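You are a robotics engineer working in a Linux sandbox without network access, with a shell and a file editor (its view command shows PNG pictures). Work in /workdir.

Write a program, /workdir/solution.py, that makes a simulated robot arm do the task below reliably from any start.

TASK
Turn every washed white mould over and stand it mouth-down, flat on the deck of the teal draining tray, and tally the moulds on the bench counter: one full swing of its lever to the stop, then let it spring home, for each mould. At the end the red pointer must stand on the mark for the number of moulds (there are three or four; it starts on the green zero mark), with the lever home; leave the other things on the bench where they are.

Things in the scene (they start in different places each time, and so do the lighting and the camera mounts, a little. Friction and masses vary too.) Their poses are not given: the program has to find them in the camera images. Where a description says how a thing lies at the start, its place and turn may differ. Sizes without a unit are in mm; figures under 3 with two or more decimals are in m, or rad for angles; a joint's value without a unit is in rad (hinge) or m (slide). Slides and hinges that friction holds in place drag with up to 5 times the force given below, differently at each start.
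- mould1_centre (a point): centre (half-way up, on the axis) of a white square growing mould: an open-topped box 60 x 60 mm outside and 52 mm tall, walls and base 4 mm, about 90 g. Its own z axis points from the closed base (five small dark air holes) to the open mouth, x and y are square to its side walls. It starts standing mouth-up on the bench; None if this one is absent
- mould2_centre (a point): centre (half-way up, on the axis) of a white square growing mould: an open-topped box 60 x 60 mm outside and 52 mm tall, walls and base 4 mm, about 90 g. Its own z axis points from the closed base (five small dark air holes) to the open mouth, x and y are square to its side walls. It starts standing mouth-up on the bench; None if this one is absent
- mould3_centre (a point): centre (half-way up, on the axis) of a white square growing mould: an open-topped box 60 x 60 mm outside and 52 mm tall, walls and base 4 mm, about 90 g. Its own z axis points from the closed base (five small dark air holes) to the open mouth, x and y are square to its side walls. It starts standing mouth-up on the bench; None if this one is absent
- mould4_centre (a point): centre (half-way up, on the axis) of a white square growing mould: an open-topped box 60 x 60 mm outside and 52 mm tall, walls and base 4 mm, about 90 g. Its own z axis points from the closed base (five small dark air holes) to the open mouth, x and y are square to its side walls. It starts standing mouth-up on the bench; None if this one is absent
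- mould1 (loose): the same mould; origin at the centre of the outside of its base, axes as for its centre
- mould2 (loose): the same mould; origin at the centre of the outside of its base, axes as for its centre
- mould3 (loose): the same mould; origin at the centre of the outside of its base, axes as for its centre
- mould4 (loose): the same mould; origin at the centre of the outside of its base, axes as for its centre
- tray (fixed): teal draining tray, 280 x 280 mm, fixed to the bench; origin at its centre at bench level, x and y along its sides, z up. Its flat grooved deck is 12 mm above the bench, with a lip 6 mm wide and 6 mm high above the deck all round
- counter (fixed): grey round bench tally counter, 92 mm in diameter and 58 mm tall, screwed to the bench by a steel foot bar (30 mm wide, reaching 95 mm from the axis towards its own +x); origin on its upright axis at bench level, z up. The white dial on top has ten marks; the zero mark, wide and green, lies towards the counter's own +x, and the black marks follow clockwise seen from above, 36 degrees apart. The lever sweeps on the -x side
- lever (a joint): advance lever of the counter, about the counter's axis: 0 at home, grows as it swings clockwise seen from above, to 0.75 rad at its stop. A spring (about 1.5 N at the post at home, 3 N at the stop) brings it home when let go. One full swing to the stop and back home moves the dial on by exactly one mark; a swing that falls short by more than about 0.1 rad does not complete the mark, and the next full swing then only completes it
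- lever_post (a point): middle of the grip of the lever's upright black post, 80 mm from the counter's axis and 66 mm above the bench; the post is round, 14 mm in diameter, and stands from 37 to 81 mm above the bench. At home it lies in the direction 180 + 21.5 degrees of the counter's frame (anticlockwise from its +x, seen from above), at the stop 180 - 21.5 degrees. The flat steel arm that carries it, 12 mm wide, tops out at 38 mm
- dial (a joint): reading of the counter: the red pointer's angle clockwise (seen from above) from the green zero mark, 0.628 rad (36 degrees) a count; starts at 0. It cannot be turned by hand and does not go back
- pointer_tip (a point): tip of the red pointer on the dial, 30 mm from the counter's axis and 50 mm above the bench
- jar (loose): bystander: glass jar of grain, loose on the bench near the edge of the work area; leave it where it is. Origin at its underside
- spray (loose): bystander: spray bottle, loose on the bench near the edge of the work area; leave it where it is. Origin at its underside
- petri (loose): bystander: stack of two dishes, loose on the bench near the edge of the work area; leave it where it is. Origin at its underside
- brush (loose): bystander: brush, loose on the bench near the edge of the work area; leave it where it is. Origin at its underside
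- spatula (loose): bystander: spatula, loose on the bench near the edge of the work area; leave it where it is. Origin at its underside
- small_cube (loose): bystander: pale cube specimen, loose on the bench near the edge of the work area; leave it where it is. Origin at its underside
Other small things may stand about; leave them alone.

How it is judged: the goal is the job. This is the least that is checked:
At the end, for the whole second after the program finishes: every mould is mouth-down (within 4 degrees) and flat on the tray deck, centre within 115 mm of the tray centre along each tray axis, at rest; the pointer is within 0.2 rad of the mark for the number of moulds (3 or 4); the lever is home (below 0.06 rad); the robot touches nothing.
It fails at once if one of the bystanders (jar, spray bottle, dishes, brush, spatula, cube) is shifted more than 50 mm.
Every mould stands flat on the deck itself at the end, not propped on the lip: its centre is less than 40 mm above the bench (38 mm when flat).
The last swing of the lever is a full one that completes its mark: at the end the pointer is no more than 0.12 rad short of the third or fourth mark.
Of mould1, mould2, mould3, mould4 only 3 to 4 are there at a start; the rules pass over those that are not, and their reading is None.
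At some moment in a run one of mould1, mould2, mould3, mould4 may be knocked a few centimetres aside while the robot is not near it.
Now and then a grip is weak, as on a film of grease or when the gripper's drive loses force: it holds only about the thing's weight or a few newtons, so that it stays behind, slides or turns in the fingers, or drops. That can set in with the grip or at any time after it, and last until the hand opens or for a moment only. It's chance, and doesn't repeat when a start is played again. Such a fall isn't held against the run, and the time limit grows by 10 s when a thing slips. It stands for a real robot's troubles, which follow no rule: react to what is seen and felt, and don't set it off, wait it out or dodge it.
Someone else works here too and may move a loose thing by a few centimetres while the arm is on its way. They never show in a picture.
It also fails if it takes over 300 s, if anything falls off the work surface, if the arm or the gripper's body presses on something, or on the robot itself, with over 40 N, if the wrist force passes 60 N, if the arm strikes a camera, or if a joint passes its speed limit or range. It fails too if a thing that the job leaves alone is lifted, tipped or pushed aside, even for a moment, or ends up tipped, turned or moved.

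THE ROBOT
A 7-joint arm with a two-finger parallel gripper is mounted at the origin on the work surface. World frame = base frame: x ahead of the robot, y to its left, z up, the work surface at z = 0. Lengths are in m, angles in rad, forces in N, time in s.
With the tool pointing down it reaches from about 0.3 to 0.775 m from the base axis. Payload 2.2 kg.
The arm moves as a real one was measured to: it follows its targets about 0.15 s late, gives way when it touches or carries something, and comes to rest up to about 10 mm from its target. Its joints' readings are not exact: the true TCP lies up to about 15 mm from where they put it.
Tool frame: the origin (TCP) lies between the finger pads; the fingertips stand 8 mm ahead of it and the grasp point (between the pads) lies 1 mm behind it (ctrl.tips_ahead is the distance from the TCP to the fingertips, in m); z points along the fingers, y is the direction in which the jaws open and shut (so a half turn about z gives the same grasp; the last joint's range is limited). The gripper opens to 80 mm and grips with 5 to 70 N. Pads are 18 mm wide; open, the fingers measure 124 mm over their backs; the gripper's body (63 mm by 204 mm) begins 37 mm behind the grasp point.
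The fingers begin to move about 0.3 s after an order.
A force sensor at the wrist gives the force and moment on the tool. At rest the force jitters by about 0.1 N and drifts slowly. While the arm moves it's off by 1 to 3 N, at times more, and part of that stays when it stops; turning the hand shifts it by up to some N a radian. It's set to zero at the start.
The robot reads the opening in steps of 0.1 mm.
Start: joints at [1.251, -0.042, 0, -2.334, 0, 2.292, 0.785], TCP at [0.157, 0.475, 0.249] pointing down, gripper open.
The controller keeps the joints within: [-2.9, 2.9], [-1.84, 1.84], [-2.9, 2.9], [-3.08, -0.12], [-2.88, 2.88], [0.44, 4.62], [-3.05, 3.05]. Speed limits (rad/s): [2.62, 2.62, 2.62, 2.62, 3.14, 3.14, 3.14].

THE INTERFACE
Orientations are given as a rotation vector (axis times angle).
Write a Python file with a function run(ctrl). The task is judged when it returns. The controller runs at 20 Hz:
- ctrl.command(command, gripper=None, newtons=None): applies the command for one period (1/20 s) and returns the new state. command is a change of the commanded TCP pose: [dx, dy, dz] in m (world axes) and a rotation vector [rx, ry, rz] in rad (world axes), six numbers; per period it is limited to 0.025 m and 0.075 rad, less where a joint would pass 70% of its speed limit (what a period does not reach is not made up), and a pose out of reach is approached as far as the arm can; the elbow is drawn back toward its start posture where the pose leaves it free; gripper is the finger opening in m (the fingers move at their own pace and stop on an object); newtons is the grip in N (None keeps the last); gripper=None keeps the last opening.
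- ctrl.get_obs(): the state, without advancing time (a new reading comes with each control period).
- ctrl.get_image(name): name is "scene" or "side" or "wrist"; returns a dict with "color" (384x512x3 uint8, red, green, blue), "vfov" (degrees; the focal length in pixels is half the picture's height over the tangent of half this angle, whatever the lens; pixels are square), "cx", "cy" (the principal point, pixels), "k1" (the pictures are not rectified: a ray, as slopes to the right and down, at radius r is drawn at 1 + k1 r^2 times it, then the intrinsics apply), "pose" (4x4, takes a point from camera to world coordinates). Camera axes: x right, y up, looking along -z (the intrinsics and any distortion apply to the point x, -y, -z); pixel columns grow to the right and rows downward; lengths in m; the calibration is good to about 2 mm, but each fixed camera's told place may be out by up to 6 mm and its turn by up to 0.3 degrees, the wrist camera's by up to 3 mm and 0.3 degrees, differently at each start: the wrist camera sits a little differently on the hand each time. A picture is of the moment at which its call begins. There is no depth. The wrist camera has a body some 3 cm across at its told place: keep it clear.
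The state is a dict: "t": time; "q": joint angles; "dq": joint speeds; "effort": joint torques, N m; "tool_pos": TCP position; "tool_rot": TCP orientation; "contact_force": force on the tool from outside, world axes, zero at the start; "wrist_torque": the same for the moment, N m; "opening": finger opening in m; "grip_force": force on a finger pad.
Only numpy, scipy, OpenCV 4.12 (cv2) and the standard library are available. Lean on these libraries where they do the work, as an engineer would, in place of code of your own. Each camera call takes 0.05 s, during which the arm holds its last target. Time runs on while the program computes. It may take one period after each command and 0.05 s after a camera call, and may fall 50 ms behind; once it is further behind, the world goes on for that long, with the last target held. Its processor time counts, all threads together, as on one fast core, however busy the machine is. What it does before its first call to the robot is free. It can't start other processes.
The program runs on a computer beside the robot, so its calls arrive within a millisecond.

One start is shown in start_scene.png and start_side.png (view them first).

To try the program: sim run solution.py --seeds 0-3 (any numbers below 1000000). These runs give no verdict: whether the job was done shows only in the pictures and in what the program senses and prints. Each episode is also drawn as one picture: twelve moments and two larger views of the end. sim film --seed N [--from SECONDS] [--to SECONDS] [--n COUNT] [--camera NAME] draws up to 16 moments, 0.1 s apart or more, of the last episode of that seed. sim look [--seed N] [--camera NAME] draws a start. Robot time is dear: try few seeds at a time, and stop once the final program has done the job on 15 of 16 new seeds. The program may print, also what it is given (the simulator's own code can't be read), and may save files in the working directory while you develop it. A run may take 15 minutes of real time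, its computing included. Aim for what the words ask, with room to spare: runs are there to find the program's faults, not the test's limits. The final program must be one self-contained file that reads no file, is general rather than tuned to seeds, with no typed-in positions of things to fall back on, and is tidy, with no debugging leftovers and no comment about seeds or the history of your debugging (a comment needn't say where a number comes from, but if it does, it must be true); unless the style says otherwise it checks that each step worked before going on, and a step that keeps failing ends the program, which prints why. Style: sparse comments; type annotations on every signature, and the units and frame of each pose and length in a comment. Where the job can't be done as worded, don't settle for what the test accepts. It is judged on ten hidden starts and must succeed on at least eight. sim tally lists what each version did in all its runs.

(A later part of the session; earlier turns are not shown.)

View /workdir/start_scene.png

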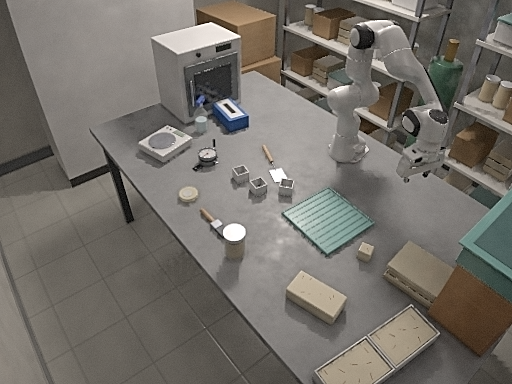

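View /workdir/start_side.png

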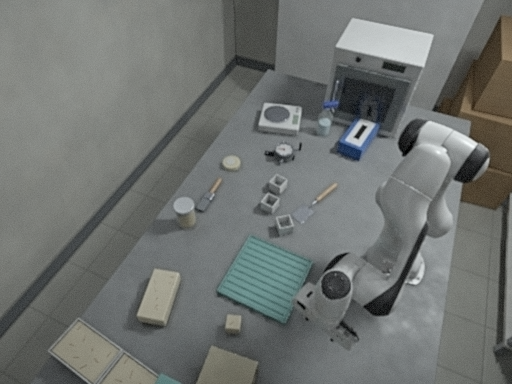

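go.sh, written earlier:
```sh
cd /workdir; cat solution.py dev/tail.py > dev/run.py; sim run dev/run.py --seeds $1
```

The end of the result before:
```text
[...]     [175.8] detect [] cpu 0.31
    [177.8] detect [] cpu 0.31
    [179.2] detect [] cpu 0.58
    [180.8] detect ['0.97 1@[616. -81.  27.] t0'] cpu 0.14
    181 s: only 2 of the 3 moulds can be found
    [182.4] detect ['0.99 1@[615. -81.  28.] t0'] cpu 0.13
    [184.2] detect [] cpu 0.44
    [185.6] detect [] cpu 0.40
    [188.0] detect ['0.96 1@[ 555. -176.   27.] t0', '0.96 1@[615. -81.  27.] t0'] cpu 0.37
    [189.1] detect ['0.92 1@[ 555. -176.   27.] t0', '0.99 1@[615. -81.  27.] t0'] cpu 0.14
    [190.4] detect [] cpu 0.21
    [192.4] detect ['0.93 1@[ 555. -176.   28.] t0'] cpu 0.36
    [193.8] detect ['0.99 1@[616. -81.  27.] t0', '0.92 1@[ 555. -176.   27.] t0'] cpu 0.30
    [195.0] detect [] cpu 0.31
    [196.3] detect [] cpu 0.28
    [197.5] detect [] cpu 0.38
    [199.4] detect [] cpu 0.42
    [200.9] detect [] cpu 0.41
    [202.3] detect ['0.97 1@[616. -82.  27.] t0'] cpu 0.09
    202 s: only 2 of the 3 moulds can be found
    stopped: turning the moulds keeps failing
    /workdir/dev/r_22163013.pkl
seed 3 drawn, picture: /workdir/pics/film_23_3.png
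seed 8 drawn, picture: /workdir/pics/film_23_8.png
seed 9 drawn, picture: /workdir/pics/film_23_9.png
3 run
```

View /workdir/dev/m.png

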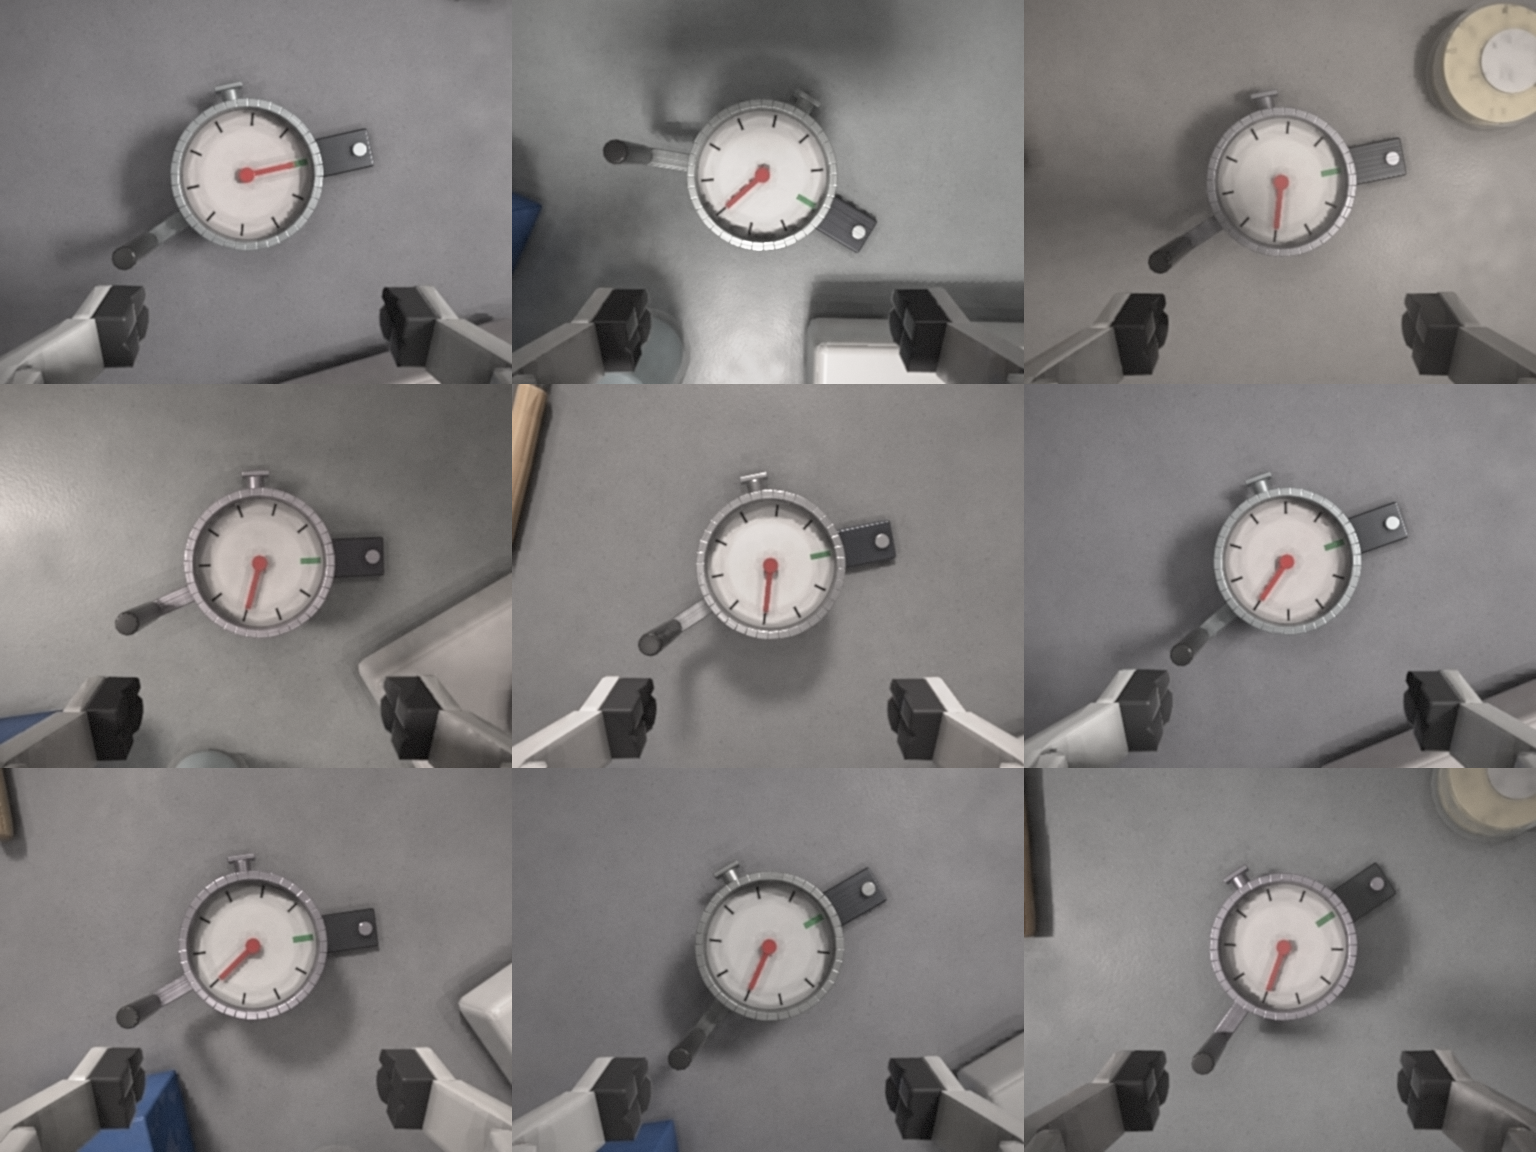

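```bash
cd /workdir; wc solution.py; sed -n 1,620p solution.py
```

```bash
cd /workdir; sed -n 620,1000p solution.py
```

```bash
cd /workdir; sed -n 1000,1400p solution.py; cat dev/tail.py dev/inject2.py dev/show.py dev/ed.py dev/go.sh
```

```text
 1259  7988 63915 solution.py
"""Turn the moulds mouth-down onto the draining tray and tally them on the counter.

A mould is turned over in two quarter turns about the jaw axis, with a regrasp on the tray.

Lengths are in m, angles in rad and forces in N, in the world frame unless a comment says otherwise.
A "pose" is a 4x4 matrix from a thing's own frame to the world. A mould's pose is that of its centre.
A "goal" is a TCP pose with the jaw axis level: (x, y, z, heading, tilt). The heading is the bearing
of the hand's camera side; a positive tilt leans the hand over to that side.
"""
from __future__ import annotations

import itertools
from collections import deque
from dataclasses import dataclass
from typing import Any, Callable, Iterator

import cv2
import numpy as np
from scipy import ndimage, optimize

Array = np.ndarray
QUARTER = np.pi / 2
PERIOD = 0.05  # s

# Things, each in its own frame (m, rad).
MOULD_HALF = np.array([0.030, 0.030, 0.026])
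MOULD_WALL = 0.004
HOLES, HOLE_RADIUS = 0.015 * np.array([[0, 0], [1, 1], [1, -1], [-1, 1], [-1, -1]]), 0.0032
TRAY_HALF = np.array([0.140, 0.140, 0.018])
DECK_HALF, DECK_Z = 0.134, 0.012
COUNTER_RADIUS, COUNTER_TOP, POINTER_Z = 0.046, 0.058, 0.050
POST_ORBIT, POST_RADIUS, POST_TOP = 0.080, 0.007, 0.081
LEVER_HOME, LEVER_SWING, MARK = np.radians(201.5), 0.75, np.radians(36)
UP, SIDE, DOWN = 1, 0, -1

# Arm: modified Denavit-Hartenberg rows (a, d in m; twist in rad) and joint data (rad, rad/s).
LINKS = [(0, 0.333, 0), (0, 0, -QUARTER), (0, 0.316, QUARTER), (0.0825, 0, QUARTER),
         (-0.0825, 0.384, -QUARTER), (0, 0, QUARTER), (0.088, 0, QUARTER)]
Q_START = np.array([1.251, -0.042, 0, -2.334, 0, 2.292, 0.785])
Q_LOW = np.array([-2.7, -1.7, -1.3, -2.95, -2.6, 0.6, -2.85])
Q_HIGH = np.array([2.7, 1.7, 1.3, -1.05, 2.6, 2.98, 2.85])  # clear of the elbow and wrist singularities
Q_STICTION = np.array([0, 0, 0, 0, 0.013, 0.018, 0.018])  # how far a joint's target moves before it does
Q_SPEED = np.array([1.1, 0.7, 1.1, 0.8, 1.4, 1.1, 1.7])  # at which the arm still tracks well

OPEN = 0.077  # m between the pads
GRIP = 45.0  # N
INSET = 0.015  # m from a mould's faces to the grasp point
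HOVER = 0.05  # m above a grasp or a set-down
AMPLE = 0.016  # m of clearance beyond which more is no better
LEAST = 0.002  # m of clearance that a plan must have
# Where finished moulds go (m, deck frame). The +x row fills first, so the hand leans low over free deck.
SLOTS = np.array([[0.08, -0.06], [0.08, 0.06], [-0.06, -0.06], [-0.06, 0.06]])


class Setback(Exception):
    """A step did not work; look again and retry."""


class GiveUp(Exception):
    """The job cannot be finished."""


# ---------------------------------------------------------------- geometry

def make_pose(position: Any, rotvec: Any = (0, 0, 0)) -> Array:
    pose = np.eye(4)
    pose[:3, :3] = cv2.Rodrigues(np.array(rotvec, float))[0]
    pose[:3, 3] = position
    return pose


def apply(pose: Array, points: Array) -> Array:
    return points @ np.swapaxes(pose[..., :3, :3], -1, -2) + pose[..., None, :3, 3]


def local(pose: Array, points: Array) -> Array:
    return (points - pose[:3, 3]) @ pose[:3, :3]


def bearing(vector: Array) -> Array:
    return np.arctan2(vector[..., 1], vector[..., 0])


def wrap(angle: Any, about: Any = 0.0) -> Array:
    return (angle - about + np.pi) % (2 * np.pi) - np.pi + about


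def apart(a: Array, b: Array) -> float:
    """Level distance (m) between two poses."""
    return float(np.linalg.norm(a[:2, 3] - b[:2, 3]))


def box_distance(pose: Array, half: Array, points: Array) -> Array:
    over = np.abs(local(pose, points)) - half
    x, y, z = over[..., 0], over[..., 1], over[..., 2]
    outside = np.sqrt(np.maximum(x, 0) ** 2 + np.maximum(y, 0) ** 2 + np.maximum(z, 0) ** 2)
    return outside + np.minimum(np.maximum(np.maximum(x, y), z), 0)


def make_goals(position: Array, heading: Any, tilt: Any) -> Array:
    """Goals with the heading unwound into the range of the last joint."""
    goals = np.empty(np.shape(position)[:-1] + (5,))
    goals[..., :3] = position
    goals[..., 3] = wrap(heading, bearing(goals) + Q_START[6])
    goals[..., 4] = tilt
    return goals


def raised(goals: Array, height: float) -> Array:
    return goals + [0, 0, height, 0, 0]


def goal_pose(goals: Array) -> Array:
    ch, sh = np.cos(goals[..., 3]), np.sin(goals[..., 3])
    ct, st = np.cos(goals[..., 4]), np.sin(goals[..., 4])
    pose = np.zeros(goals.shape[:-1] + (4, 4))
    pose[..., :3, 0] = np.stack([ch * ct, sh * ct, -st], -1)
    pose[..., :2, 1] = np.stack([sh, -ch], -1)
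    pose[..., :3, 2] = np.stack([-ch * st, -sh * st, -ct], -1)
    pose[..., :3, 3] = goals[..., :3]
    pose[..., 3, 3] = 1
    return pose


def pose_error(target: Array, pose: Array) -> Array:
    """Small shift (m) and turn (rad), in world axes, from pose to target."""
    turn = target[..., :3, :3] @ np.swapaxes(pose[..., :3, :3], -1, -2)
    axis = turn[..., [2, 0, 1], [1, 2, 0]] - turn[..., [1, 2, 0], [2, 0, 1]]
    return np.concatenate([target[..., :3, 3] - pose[..., :3, 3], axis / 2], -1)


def stance(mould: Array) -> int:
    return int(round(mould[2, 2] / 1.414))


OUTLINE = np.array([p for p in itertools.product((-1, 0, 1), repeat=3) if np.abs(p).sum() > 1])


def footprint(mould: Array) -> Array:
    """Corners and edge middles of a mould (m, world)."""
    return apply(mould, OUTLINE * MOULD_HALF)


# ---------------------------------------------------------------- arm model

LINK_POSES = [make_pose((0, 0, 0), (twist, 0, 0)) @ make_pose((a, 0, d)) for a, d, twist in LINKS]
TCP_POSE = make_pose((0, 0, 0.2112), (0, 0, -np.pi / 4))  # in the last link's frame
# Balls (x, y, z, radius in m) round the forearm and the wrist, in the frame of the link indexed.
ARM_BALLS = {4: np.array([[0, 0.075, 0, 0.058], [0, 0.075, -0.07, 0.055], [0, 0.03, -0.15, 0.06],
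                          [0, 0, -0.23, 0.065]]),
             5: np.array([[0, 0, 0, 0.06], [0.05, 0.03, 0, 0.055], [0.088, 0.04, 0, 0.055]])}


def link_poses(q: Array) -> Array:
    """Poses of the seven links and, last, of the TCP."""
    turns = np.zeros(q.shape + (4, 4))
    turns[..., 0, 0] = turns[..., 1, 1] = np.cos(q)
    turns[..., 1, 0], turns[..., 0, 1] = np.sin(q), -np.sin(q)
    turns[..., 2, 2] = turns[..., 3, 3] = 1
    poses, pose = [], np.eye(4)
    for i, link in enumerate(LINK_POSES):
        pose = pose @ link @ turns[..., i, :, :]
        poses.append(pose)
    return np.stack(poses + [pose @ TCP_POSE], -3)


def tcp_pose(q: Array) -> Array:
    return link_poses(q)[..., 7, :, :]


def jacobian(poses: Array) -> Array:
    """TCP shift and turn (world axes) per rad of each joint, from the links' poses."""
    axes = poses[..., :7, :3, 2]
    return np.swapaxes(np.concatenate([np.cross(axes, poses[..., 7:, :3, 3] - poses[..., :7, :3, 3]), axes], -1), -1, -2)


def joint_change(jac: Array, change: Array) -> Array:
    jac_t = np.swapaxes(jac, -1, -2)
    return (jac_t @ np.linalg.solve(jac @ jac_t + 1e-4 * np.eye(6), change[..., None]))[..., 0]


def predict_joints(q: Array, route: Array, pull: float, slack: float = 0.0) -> tuple[Array, Array]:
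    """Joint angles that the controller would take along a route of goals, and whether it can follow."""
    history, elbow = [], np.array([0, 1, 1, 1, 1, 1, 0])
    for target in goal_pose(route):
        poses = link_poses(q)
        jac, drift = jacobian(poses), pull * elbow * (Q_START - q)
        q = q + drift + joint_change(jac, pose_error(target, poses[..., 7, :, :]) - (jac @ drift[..., None])[..., 0])
        history.append(q)
    qs = np.array(history)
    arrived = np.linalg.norm(pose_error(goal_pose(route[-1]), tcp_pose(q)), axis=-1) < 0.02
    return qs, arrived & ((qs > Q_LOW - slack) & (qs < Q_HIGH + slack)).all(axis=(0, -1))


def hand_balls(opening: float) -> Array:
    """Balls (x, y, z, radius in m, tool frame) that outline fingers, body, camera and flange."""
    balls = []
    for side, x in itertools.product((-1, 1), (-0.009, 0, 0.009)):
        for z, thick in ((0.008, 0.015), (-0.006, 0.017), (-0.022, 0.022)):
            balls += [(x, side * opening / 2, z, 0), (x, side * (opening / 2 + thick), z, 0)]
    balls += itertools.product((-0.0315, 0, 0.0315), np.linspace(-0.102, 0.102, 15), [-0.038], [0])
    balls += itertools.product((-0.0315, 0.0315), np.linspace(-0.102, 0.102, 7), (-0.065, -0.095), [0])
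    balls += [(0.0734, 0, -0.0844, 0.022), (0.05, 0, -0.0844, 0.018)]
    balls += [(0, 0, z, 0.048) for z in (-0.125, -0.165, -0.205)]
    balls += [(0, y, -0.13, 0.035) for y in (-0.06, 0.06)]
    return np.array(balls, float)


HAND = hand_balls(OPEN)
LOADED_HAND = np.vstack([HAND, [0, 0, 0.018, 0.052]])


def blend(goals: list[Array], pace: float = 1.0) -> Array:
    """One goal per period along a smooth route through the given ones, its corners rounded."""
    legs = [leg for leg in np.diff(goals, axis=0) if np.abs(leg).max() > 1e-4] or [np.zeros(5)]
    spans = [max(np.linalg.norm(leg[:3]) / 0.27, np.linalg.norm(leg[3:]) / 0.8,
                 1.7 * np.linalg.norm(leg[:3]) ** 0.5, 0.2) / pace for leg in legs]
    starts = np.cumsum([0] + [a - 0.4 * min(a, b) for a, b in zip(spans, spans[1:])])
    times = np.arange(PERIOD, starts[-1] + spans[-1] + PERIOD, PERIOD)[:, None]
    shares = (1 - np.cos(np.pi * np.clip((times - starts) / spans, 0, 1))) / 2
    return goals[0] + shares @ np.array(legs)


def ease(route: Array, qs: Array) -> Array:
    """The same route, slowed wherever the joint angles qs along it change too fast."""
    haste = (np.abs(np.diff(qs, axis=0, prepend=qs[:1])) / PERIOD / Q_SPEED).max(1).clip(min=1)
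    steps = np.cumsum(ndimage.uniform_filter1d(ndimage.maximum_filter1d(haste, 7), 7))
    return np.array([np.interp(np.arange(1, steps[-1] + 1), steps, column) for column in route.T]).T


# ---------------------------------------------------------------- pictures

@dataclass
class Shot:
    image: dict[str, Any]
    q: Array  # joint readings, rad


@dataclass
class Calibration:
    joints: Array  # rad to add to the joint readings
    mount: Array  # correction of the wrist camera's pose, in its own frame

    def camera(self, q: Array, told: Array) -> Array:
        return tcp_pose(q + self.joints) @ np.linalg.inv(tcp_pose(q)) @ told @ self.mount


def sample(image: Array, pixels: Array) -> Array:
    return cv2.remap(image, pixels.astype(np.float32), None, cv2.INTER_LINEAR)


class View:
    """A rectified wrist picture with its calibrated projection."""

    def __init__(self, shot: Shot, calibration: Calibration) -> None:
        image = shot.image
        rows, cols = image["color"].shape[:2]
        self.shot = shot
        self.focal = rows / 2 / np.tan(np.radians(image["vfov"]) / 2)
        matrix = np.array([[self.focal, 0, image["cx"]], [0, self.focal, image["cy"]], [0, 0, 1]])
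        self.lens = matrix @ np.diag([1, -1, -1])
        self.rgb = cv2.undistort(image["color"], matrix, np.array([image["k1"], 0, 0, 0])).astype(np.float32)
        red, green = np.log(self.rgb[..., 0] + 10), np.log(self.rgb[..., 1] + 10)
        self.light = red + 0.7 * cv2.GaussianBlur(red - green, (0, 0), 0.8)  # log brightness, with teal darkened
        self.clear = np.zeros((rows, cols), np.float32)
        self.clear[3:-3, 3:-3] = 1
        self.clear[280:, :160] = self.clear[280:, 355:] = 0  # the open fingers
        self.corners = np.array([[0, 0], [cols, 0], [0, rows], [cols, rows]])
        self.recalibrate(calibration)

    def recalibrate(self, calibration: Calibration) -> None:
        pose = calibration.camera(self.shot.q, self.shot.image["pose"])
        self.eye = pose[:3, 3]
        self.matrix = self.lens @ np.linalg.inv(pose)[:3]

    def project(self, points: Array) -> Array:
        rays = points @ self.matrix[:, :3].T + self.matrix[:, 3]
        return rays[..., :2] / np.maximum(rays[..., 2:], 1e-3)

    def on_plane(self, pixels: Array, z: Any) -> Array:
        rays = np.c_[pixels, np.ones(len(pixels))] @ np.linalg.inv(self.matrix[:, :3]).T
        return self.eye + rays * ((z - self.eye[2]) / np.minimum(rays[:, 2], -0.1))[..., None]

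    def scale(self, pose: Array) -> float:
        """Pixels per m at a thing's distance."""
        return self.focal / np.linalg.norm(pose[:3, 3] - self.eye)

    def sees(self, points: Array) -> Array:
        return sample(self.clear, self.project(points)[None])[0] > 0.5

    def ignore(self, points: Array) -> None:
        """Mask out the outline of a convex thing with these corners."""
        cv2.fillConvexPoly(self.clear, cv2.convexHull(np.int32(self.project(points).clip(-2000, 2000))), 0)

    def plan(self, image: Array, corner: Array, z: float, cell: float, size: Any, turn: float = 0.0) -> Array:
        """The image laid on the level plane at z: columns along x and rows along y, both turned by turn."""
        c, s = cell * np.cos(turn), cell * np.sin(turn)
        grid = np.array([[c, -s, corner[0]], [s, c, corner[1]], [0, 0, z], [0, 0, 1]])
        return cv2.warpPerspective(image, self.matrix @ grid, tuple(int(n) for n in size),
                                   flags=cv2.INTER_LINEAR | cv2.WARP_INVERSE_MAP, borderMode=cv2.BORDER_REPLICATE)

    def tint(self, weights: tuple[int, int, int]) -> Array:
        """Brightness-free colour contrast, relative to the bench that fills most of the picture."""
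        tint = self.rgb @ np.float32(weights) / (self.rgb @ np.ones(3, np.float32) + 30)
        return tint - np.clip(np.median(tint[::8, ::8]), -0.04, 0.04)


# ---------------------------------------------------------------- finding moulds

TOP, FLANK, MOUTH, HOLE = range(4)


@dataclass
class EdgeMatch:
    points: Array  # m, world
    pixels: Array
    normals: Array  # in the picture
    offsets: Array  # pixels along the normal to the edge found
    support: Array  # 0 to 1
    kinds: Array
    seen: Array


def shows_end(mould: Array, eye: Array) -> bool:
    """Whether the mouth or the base faces the eye squarely enough to be made out."""
    eye = local(mould, eye)
    return bool(abs(eye[2]) - MOULD_HALF[2] > 0.22 * np.linalg.norm(eye))


def mould_edges(mould: Array, eye: Array) -> tuple[Array, ...]:
    """Points (m, mould frame) on the edges that face the eye: direction, bright side, if that is sure, kind."""
    end_shows, eye, up, unit = shows_end(mould, eye), local(mould, eye), mould[2, :3], np.eye(3)
    spread, rows = np.linspace(-0.8, 0.8, 9), []
    for a, sb, sc in itertools.product(range(3), (-1, 1), (-1, 1)):
        b, c = (a + 1) % 3, (a + 2) % 3
        if max(sb * eye[b] - MOULD_HALF[b], sc * eye[c] - MOULD_HALF[c]) > 0.005:
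            top = max(sb * up[b], sc * up[c]) > 0.75
            middle, bright = sb * unit[b] + sc * unit[c], -sc * unit[c] if sb * up[b] > 0.75 else -sb * unit[b]
            rows += [((middle + t * unit[a]) * MOULD_HALF, unit[a], bright, top, TOP if top else FLANK)
                     for t in spread]
    if end_shows and eye[2] > 0:
        inner = MOULD_HALF - [MOULD_WALL, MOULD_WALL, 0]
< truncated lines 344-349 >
...zip(*rows)))


def match_edges(view: View, mould: Array, reach: float) -> EdgeMatch:
    """Look up to reach (pixels) across each of a mould's edges for a step in brightness."""
    points, along, bright, signed, kinds = mould_edges(mould, view.eye)
    pixels = view.project(apply(mould, points))
    tangents = view.project(apply(mould, points + 0.001 * along)) - pixels
    tangents /= np.linalg.norm(tangents, axis=1, keepdims=True) + 1e-9
    normals = tangents[:, ::-1] * [-1, 1]
    inward = view.project(apply(mould, points + 0.001 * bright)) - pixels
    normals *= np.where((normals * inward).sum(1) < 0, -1, 1)[:, None]
    step = max(0.5, reach / 8)
    shifts = step * np.arange(-np.ceil(reach / step) - 1, np.ceil(reach / step) + 2)
    line = pixels[:, None] + shifts[:, None] * normals[:, None]
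    width = max(1.0, 0.0006 * view.scale(mould))
    rise = sum(sign * sample(view.light, line + width * (sign * normals + side * tangents)[:, None])
               for sign in (-1, 1) for side in (-1.2, 0, 1.2)) / 3
    rise = np.where(signed[:, None], np.maximum(rise, -0.3 * rise), np.abs(rise))
    best = np.argmax((rise * np.exp(-0.5 * (shifts / reach) ** 2))[:, 1:-1], 1) + 1
    before, peak, after = (rise[np.arange(len(best)), best + k] for k in (-1, 0, 1))
    offsets = shifts[best] + step * np.clip(0.5 * (after - before) / np.maximum(2 * peak - before - after, 1e-6),
                                            -0.5, 0.5)
    points = apply(mould, points)
    full = 0.15 / width ** 1.3  # a full step; up close the hand's shadow flattens the edges
    return EdgeMatch(points, pixels, normals, offsets, np.minimum(peak / full, 1), kinds, view.sees(points))


def fit_mould(view: View, mould: Array, reaches: tuple[float, ...], z_spread: float = 0.002,
              tilt_spread: float = 1e-5, ends: bool = True) -> Array:
    """Pull a mould's pose onto the picture's edges, searching each of reaches (m) across them in turn."""
    mould, z = mould.copy(), mould[2, 3]
    stiffness = np.array([0.05, 0.05, z_spread, tilt_spread, tilt_spread, 1]) ** -2.0
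    for reach in reaches:
        span = max(reach * view.scale(mould), 1.5)
        found = match_edges(view, mould, span)
        weights = np.array([1, 0.5, ends, ends])[found.kinds] * found.seen * found.support
        weights /= span ** 2 + 4 * found.offsets ** 2
        depth = found.points @ view.matrix[2, :3] + view.matrix[2, 3]
        slope = (found.normals @ view.matrix[:2, :3]
                 - (found.normals * found.pixels).sum(1)[:, None] * view.matrix[2, :3]) / depth[:, None]
        jac = np.c_[slope, np.cross(found.points - mould[:3, 3], slope)]
        pull = jac.T @ (weights * found.offsets)
        pull[2] += stiffness[2] * (z - mould[2, 3])
        change = np.linalg.solve(jac.T @ (jac * weights[:, None]) + np.diag(stiffness), pull)
        mould[:3, 3] += change[:3]
        mould[:3, :3] = cv2.Rodrigues(change[3:])[0] @ mould[:3, :3]
    return mould


def mould_score(view: View, mould: Array) -> float:
    """How well, from 0 to 1, the picture bears out a mould in this pose."""
    slack = max(1.1, 0.0007 * view.scale(mould))  # pixels
    found = match_edges(view, mould, 1.4 * slack)
    if found.seen[found.kinds == TOP].mean() < 0.6:
        return 0.0
    support = found.support * np.clip(2 - np.abs(found.offsets) / slack, 0, 1)
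    return float(np.average(support, weights=np.array([1, 0.5, 1, 2])[found.kinds] * found.seen))


def bright_squares(view: View, z: float) -> list[Array]:
    """Rough poses of whatever looks like a mould's top face at about height z, the best first."""
    cell, half, size = 0.002, 14, 400
    centre = view.on_plane(view.corners.mean(0, keepdims=True), z)[0, :2]
    found = []
    for turn in np.arange(0, QUARTER, QUARTER / 12):
        axes = make_pose((0, 0, 0), (0, 0, turn))[:2, :2] * cell
        corner = centre - axes @ [size / 2, size / 2]
        plan = view.plan(view.light, corner, z, cell, (size, size), turn)
        dx = cv2.blur(np.clip(cv2.Sobel(plan, -1, 1, 0, ksize=1), -0.2, 0.2), (1, 21))
        dy = cv2.blur(np.clip(cv2.Sobel(plan, -1, 0, 1, ksize=1), -0.2, 0.2), (21, 1))
        slack = np.ones((1, 5), np.uint8)
        sides = np.array([cv2.dilate(dx, slack)[half:-half, :-2 * half],
                          cv2.dilate(-dx, slack)[half:-half, 2 * half:],
                          cv2.dilate(dy, slack.T)[:-2 * half, half:-half],
                          cv2.dilate(-dy, slack.T)[2 * half:, half:-half]])
        score = cv2.blur((sides.min(0) + sides.mean(0)) / 2, (3, 3))
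        for row, col in np.argwhere((score > 0.07) & (score >= cv2.dilate(score, np.ones((9, 9), np.uint8)))):
            found.append((score[row, col], corner + axes @ [col + half, row + half], turn))
    squares: list[Array] = []
    for _, xy, turn in sorted(found, key=lambda item: -item[0]):
        if all(np.hypot(*(xy - other[:2, 3])) > 0.04 for other in squares):
            squares.append(make_pose((*xy, z), (0, 0, turn)))
    return squares


def seat(view: View, square: Array, rotvec: Any, floor: float) -> Array:
    """The mould, turned by rotvec and standing on floor (m), whose top face the view shows at square."""
    mould = square @ make_pose((0, 0, 0), rotvec)
    half_height = np.abs(mould[2, :3]) @ MOULD_HALF
    mould[:3, 3] = view.on_plane(view.project(square[None, :3, 3]), floor + 2 * half_height)[0]
    mould[2, 3] -= half_height
    return mould


COARSE = (0.006, 0.005, 0.004, 0.003, 0.002)  # m
FINE = (0.002, 0.0015, 0.001)  # m
END_FOR_END = make_pose((0, 0, 0), (np.pi, 0, 0))


def best_fit(view: View, guesses: list[Array], tilt_spread: float = 1e-5) -> tuple[float, Array]:
    """Best score and pose that any guess leads to, with its mouth at either end.

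    A near tie goes to a fit that shows a mouth or a base, and then to the way round that was guessed.
    """
    fits = []
    z_spread = 0.002 + 0.1 * tilt_spread
    for guess in guesses:
        outline = fit_mould(view, guess, COARSE, z_spread, tilt_spread, ends=False)
        for flipped, mould in enumerate((outline, outline @ END_FOR_END)):
            mould = fit_mould(view, mould, FINE, z_spread, tilt_spread)
            score = mould_score(view, mould)
            fits.append((score + 0.1 * shows_end(mould, view.eye) - 0.01 * flipped, score, mould))
    return max(fits, key=lambda fit: fit[0])[1:]


def sight_upright_moulds(views: list[View]) -> list[list[tuple[View, Array]]]:
    """For each mould that stands mouth-up on the bench, the views that show it and its pose in each."""
    groups: list[list[tuple[View, Array]]] = []
    for view in views:
        for square in bright_squares(view, 2 * MOULD_HALF[2])[:8]:
            mould = fit_mould(view, seat(view, square, (0, 0, 0), 0), COARSE + FINE, 0.01, 0.02)
            if mould_score(view, mould) > 0.85 and view.sees(footprint(mould)).all():
                group = next((g for g in groups if apart(g[0][1], mould) < 0.035), None)
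                if group is None:
                    groups.append(group := [])
                group.append((view, mould))
    return [group for group in groups if len(group) >= 3]


def calibrate(groups: list[list[tuple[View, Array]]]) -> tuple[Calibration, float]:
    """Joint offsets and camera mount that make all sightings agree, and the misfit left (pixels)."""
    rim = np.array([[x, y, MOULD_HALF[2]] for x in (-0.028, 0.028) for y in (-0.028, 0.028)])  # m, mould frame
    start = np.array([[*group[0][1][:2, 3], bearing(group[0][1][:, 0])] for group in groups])
    owner, q, told, pixels = [], [], [], []
    for i, group in enumerate(groups):
        for view, mould in group:
            quarters = np.round((start[i, 2] - bearing(mould[:, 0])) / QUARTER)
            pixels.append(view.project(apply(mould @ make_pose((0, 0, 0), (0, 0, quarters * QUARTER)), rim)))
            owner.append(i)
            q.append(view.shot.q)
            told.append(view.shot.image["pose"])
    spread = np.repeat([0.01, 0.002, 0.003], [7, 3, 3])  # rad, m, rad

    def unpack(x: Array) -> Calibration:
        return Calibration(x[:7], make_pose(x[7:10], x[10:13]))

    def misfit(x: Array) -> Array:
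        moulds = np.array([make_pose((a, b, MOULD_HALF[2]), (0, 0, c)) for a, b, c in x[13:].reshape(-1, 3)])
        cameras = unpack(x).camera(np.array(q), np.array(told))
        rays = apply(np.linalg.inv(cameras) @ moulds[owner], rim) @ groups[0][0][0].lens.T
        return np.r_[2 * (rays[..., :2] / rays[..., 2:] - pixels).ravel(), x[:13] / spread]

    result = optimize.least_squares(misfit, np.r_[np.zeros(13), start.ravel()], method="lm")
    return unpack(result.x), float(np.median(np.abs(result.fun[:-13]))) / 2


# ---------------------------------------------------------------- finding the fixed things

MAP_CORNER = np.array([0.0, -0.75])  # m: x, y of the mapped part of the bench
MAP_CELL = 0.0025  # m
MAP_SIZE = (400, 600)  # cells along x, y
UNSEEN_HEIGHT = 0.06  # m, assumed wherever too few views show the bench
TEAL, RED = (-2, 1, 1), (2, -2, 0)


def map_points() -> Array:
    cols, rows = np.meshgrid(np.arange(MAP_SIZE[0]), np.arange(MAP_SIZE[1]))
    return np.dstack([MAP_CORNER[0] + MAP_CELL * cols, MAP_CORNER[1] + MAP_CELL * rows, 0 * cols])


def tinted_patches(views: list[View], tint: tuple[int, int, int], level: float, z: float) -> list[Any]:
    """Rectangles (centre and sides in m, turn in rad) round patches that most views show tinted at height z."""
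    votes, count = np.zeros((2, *MAP_SIZE[::-1]), np.float32)
    for view in views:
        votes += view.plan((view.tint(tint) > level) * view.clear, MAP_CORNER, z, MAP_CELL, MAP_SIZE)
        count += view.plan(view.clear, MAP_CORNER, z, MAP_CELL, MAP_SIZE)
    mask = ((votes > 0.6 * count) & (count > 1.5)).astype(np.uint8)
    outlines = cv2.findContours(mask, cv2.RETR_EXTERNAL, cv2.CHAIN_APPROX_SIMPLE)[0]
    return [(MAP_CORNER + MAP_CELL * np.array(centre), MAP_CELL * np.sort(sides), np.radians(turn))
            for centre, sides, turn in map(cv2.minAreaRect, outlines)]


def find_tray(views: list[View]) -> Array:
    for centre, sides, turn in tinted_patches(views, TEAL, 0.06, TRAY_HALF[2]):
        if np.abs(sides - 2 * TRAY_HALF[0]).max() < 0.012:
            return make_pose((*centre, 0), (0, 0, turn))
    raise Setback("the tray was not found")


def find_pointer(view: View, near: Array) -> Array | None:
    """Pose at bench level on the axis of the red pointer near x, y, its own x along the pointer."""
    cell, size = 0.0005, 220
    corner = near - cell * size / 2
    plan = view.plan(view.tint(RED) * view.clear, corner, POINTER_Z + 0.001, cell, (size, size))
    labels = cv2.connectedComponents((plan > 0.3 * plan.max()).astype(np.uint8))[1]
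    if plan.max() < 0.15:
        return None
    mask = labels == labels.flat[plan.argmax()]
    depth = ndimage.distance_transform_edt(mask)
    hub = np.argwhere(depth > 0.8 * depth.max()).mean(0)[::-1]
    spokes = (np.argwhere(mask)[:, ::-1] - hub) * cell
    length = np.linalg.norm(spokes, axis=1)
    if not (0.022 < length.max() < 0.036 and 0.003 < depth.max() * cell < 0.009):
        return None
    return make_pose((*(corner + cell * hub), 0), (0, 0, bearing(spokes[length > 0.012].mean(0))))


def find_counter(views: list[View]) -> Array:
    for centre, sides, _ in tinted_patches(views, RED, 0.12, POINTER_Z):
        if sides[0] < 0.018 and sides[1] < 0.045:
            found = [pose for view in views if (pose := find_pointer(view, centre)) is not None]
            if len(found) >= 3:
                mean = np.median(found, axis=0)
                return make_pose(mean[:3, 3], (0, 0, bearing(mean[:, 0])))
    raise Setback("the counter was not found")


def on_lever(counter: Array, angle: float, z: float) -> Array:
    """The point at height z on the post's axis, with the lever at angle."""
    turn = LEVER_HOME - angle
    return apply(counter, np.array([[POST_ORBIT * np.cos(turn), POST_ORBIT * np.sin(turn), z]]))[0]


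def find_lever(view: View, counter: Array) -> float:
    """The lever's angle: where the picture is darkest along the black post."""
    angles = np.arange(-0.15, LEVER_SWING + 0.1, 0.01)
    turns = np.linspace(0, 2 * np.pi, 12, endpoint=False)
    ring = 0.8 * POST_RADIUS * np.c_[np.cos(turns), np.sin(turns), 0 * turns]
    posts = np.array([np.vstack([on_lever(counter, angle, z) + ring for z in (0.045, 0.06, 0.075)]) for angle in angles])
    return float(angles[sample(view.light, view.project(posts)).mean(1).argmin()])


def height_map(views: list[View]) -> Array:
    """Heights (m) over the map's cells, from a plane sweep that lines up edges across the views."""
    levels = np.arange(-0.006, 0.24, 0.006)
    images = [cv2.GaussianBlur(view.light, (0, 0), 0.8) for view in views]
    agreement = np.zeros((len(levels), *MAP_SIZE[::-1]), np.float32)
    for layer, z in zip(agreement, levels):
        cosines, sines, count = np.zeros((3, *layer.shape), np.float32)
        for view, image in zip(views, images):
            cells = (view.on_plane(view.corners, z)[:, :2] - MAP_CORNER) / MAP_CELL
            low, high = np.clip([cells.min(0), cells.max(0)], 0, MAP_SIZE).astype(int)
            if (high - low).min() < 4:
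                continue
            plan, clear = (view.plan(source, MAP_CORNER + MAP_CELL * low, z, MAP_CELL, high - low)
                           for source in (image, view.clear))
            dx, dy = cv2.Sobel(plan, -1, 1, 0, ksize=1), cv2.Sobel(plan, -1, 0, 1, ksize=1)
            weight = clear / (dx * dx + dy * dy + 0.005)
            window = np.s_[low[1]:high[1], low[0]:high[0]]
            cosines[window] += (dx * dx - dy * dy) * weight
            sines[window] += 2 * dx * dy * weight
            count[window] += clear
        layer[:] = cv2.blur(cv2.magnitude(cosines, sines) / (count + 1.5), (3, 3))

    votes = np.zeros(agreement.shape, np.uint8)
    index = np.arange(len(levels))[:, None]
    for view, image in zip(views, images):
        edges = cv2.Canny(np.uint8(np.clip(80 * (image - 2.4), 0, 255)), 16, 32)
        pixels = np.argwhere(edges * view.clear)[:, ::-1]
        cells = np.rint((view.on_plane(pixels, levels[:, None])[..., :2] - MAP_CORNER) / MAP_CELL).astype(int)
        cols, rows = np.moveaxis(np.clip(cells, 0, np.subtract(MAP_SIZE, 1)), -1, 0)
        scores = agreement[index, rows, cols]
        best, peak = scores.argmax(0), scores.max(0)
        rival = np.where(np.abs(index - best) > 3, scores, 0).max(0)
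        sure = np.flatnonzero((peak > 0.3) & (rival < 0.85 * peak))
        hits = np.zeros_like(votes)
        for shift in itertools.product((-1, 0, 1), repeat=3):
            spots = np.array([best[sure], rows[best[sure], sure], cols[best[sure], sure]]) + np.c_[list(shift)]
            hits.flat[np.ravel_multi_index(spots, hits.shape, mode="clip")] = 1
        votes += hits
    solid = votes >= 3
    parts, _ = ndimage.label(solid)
```

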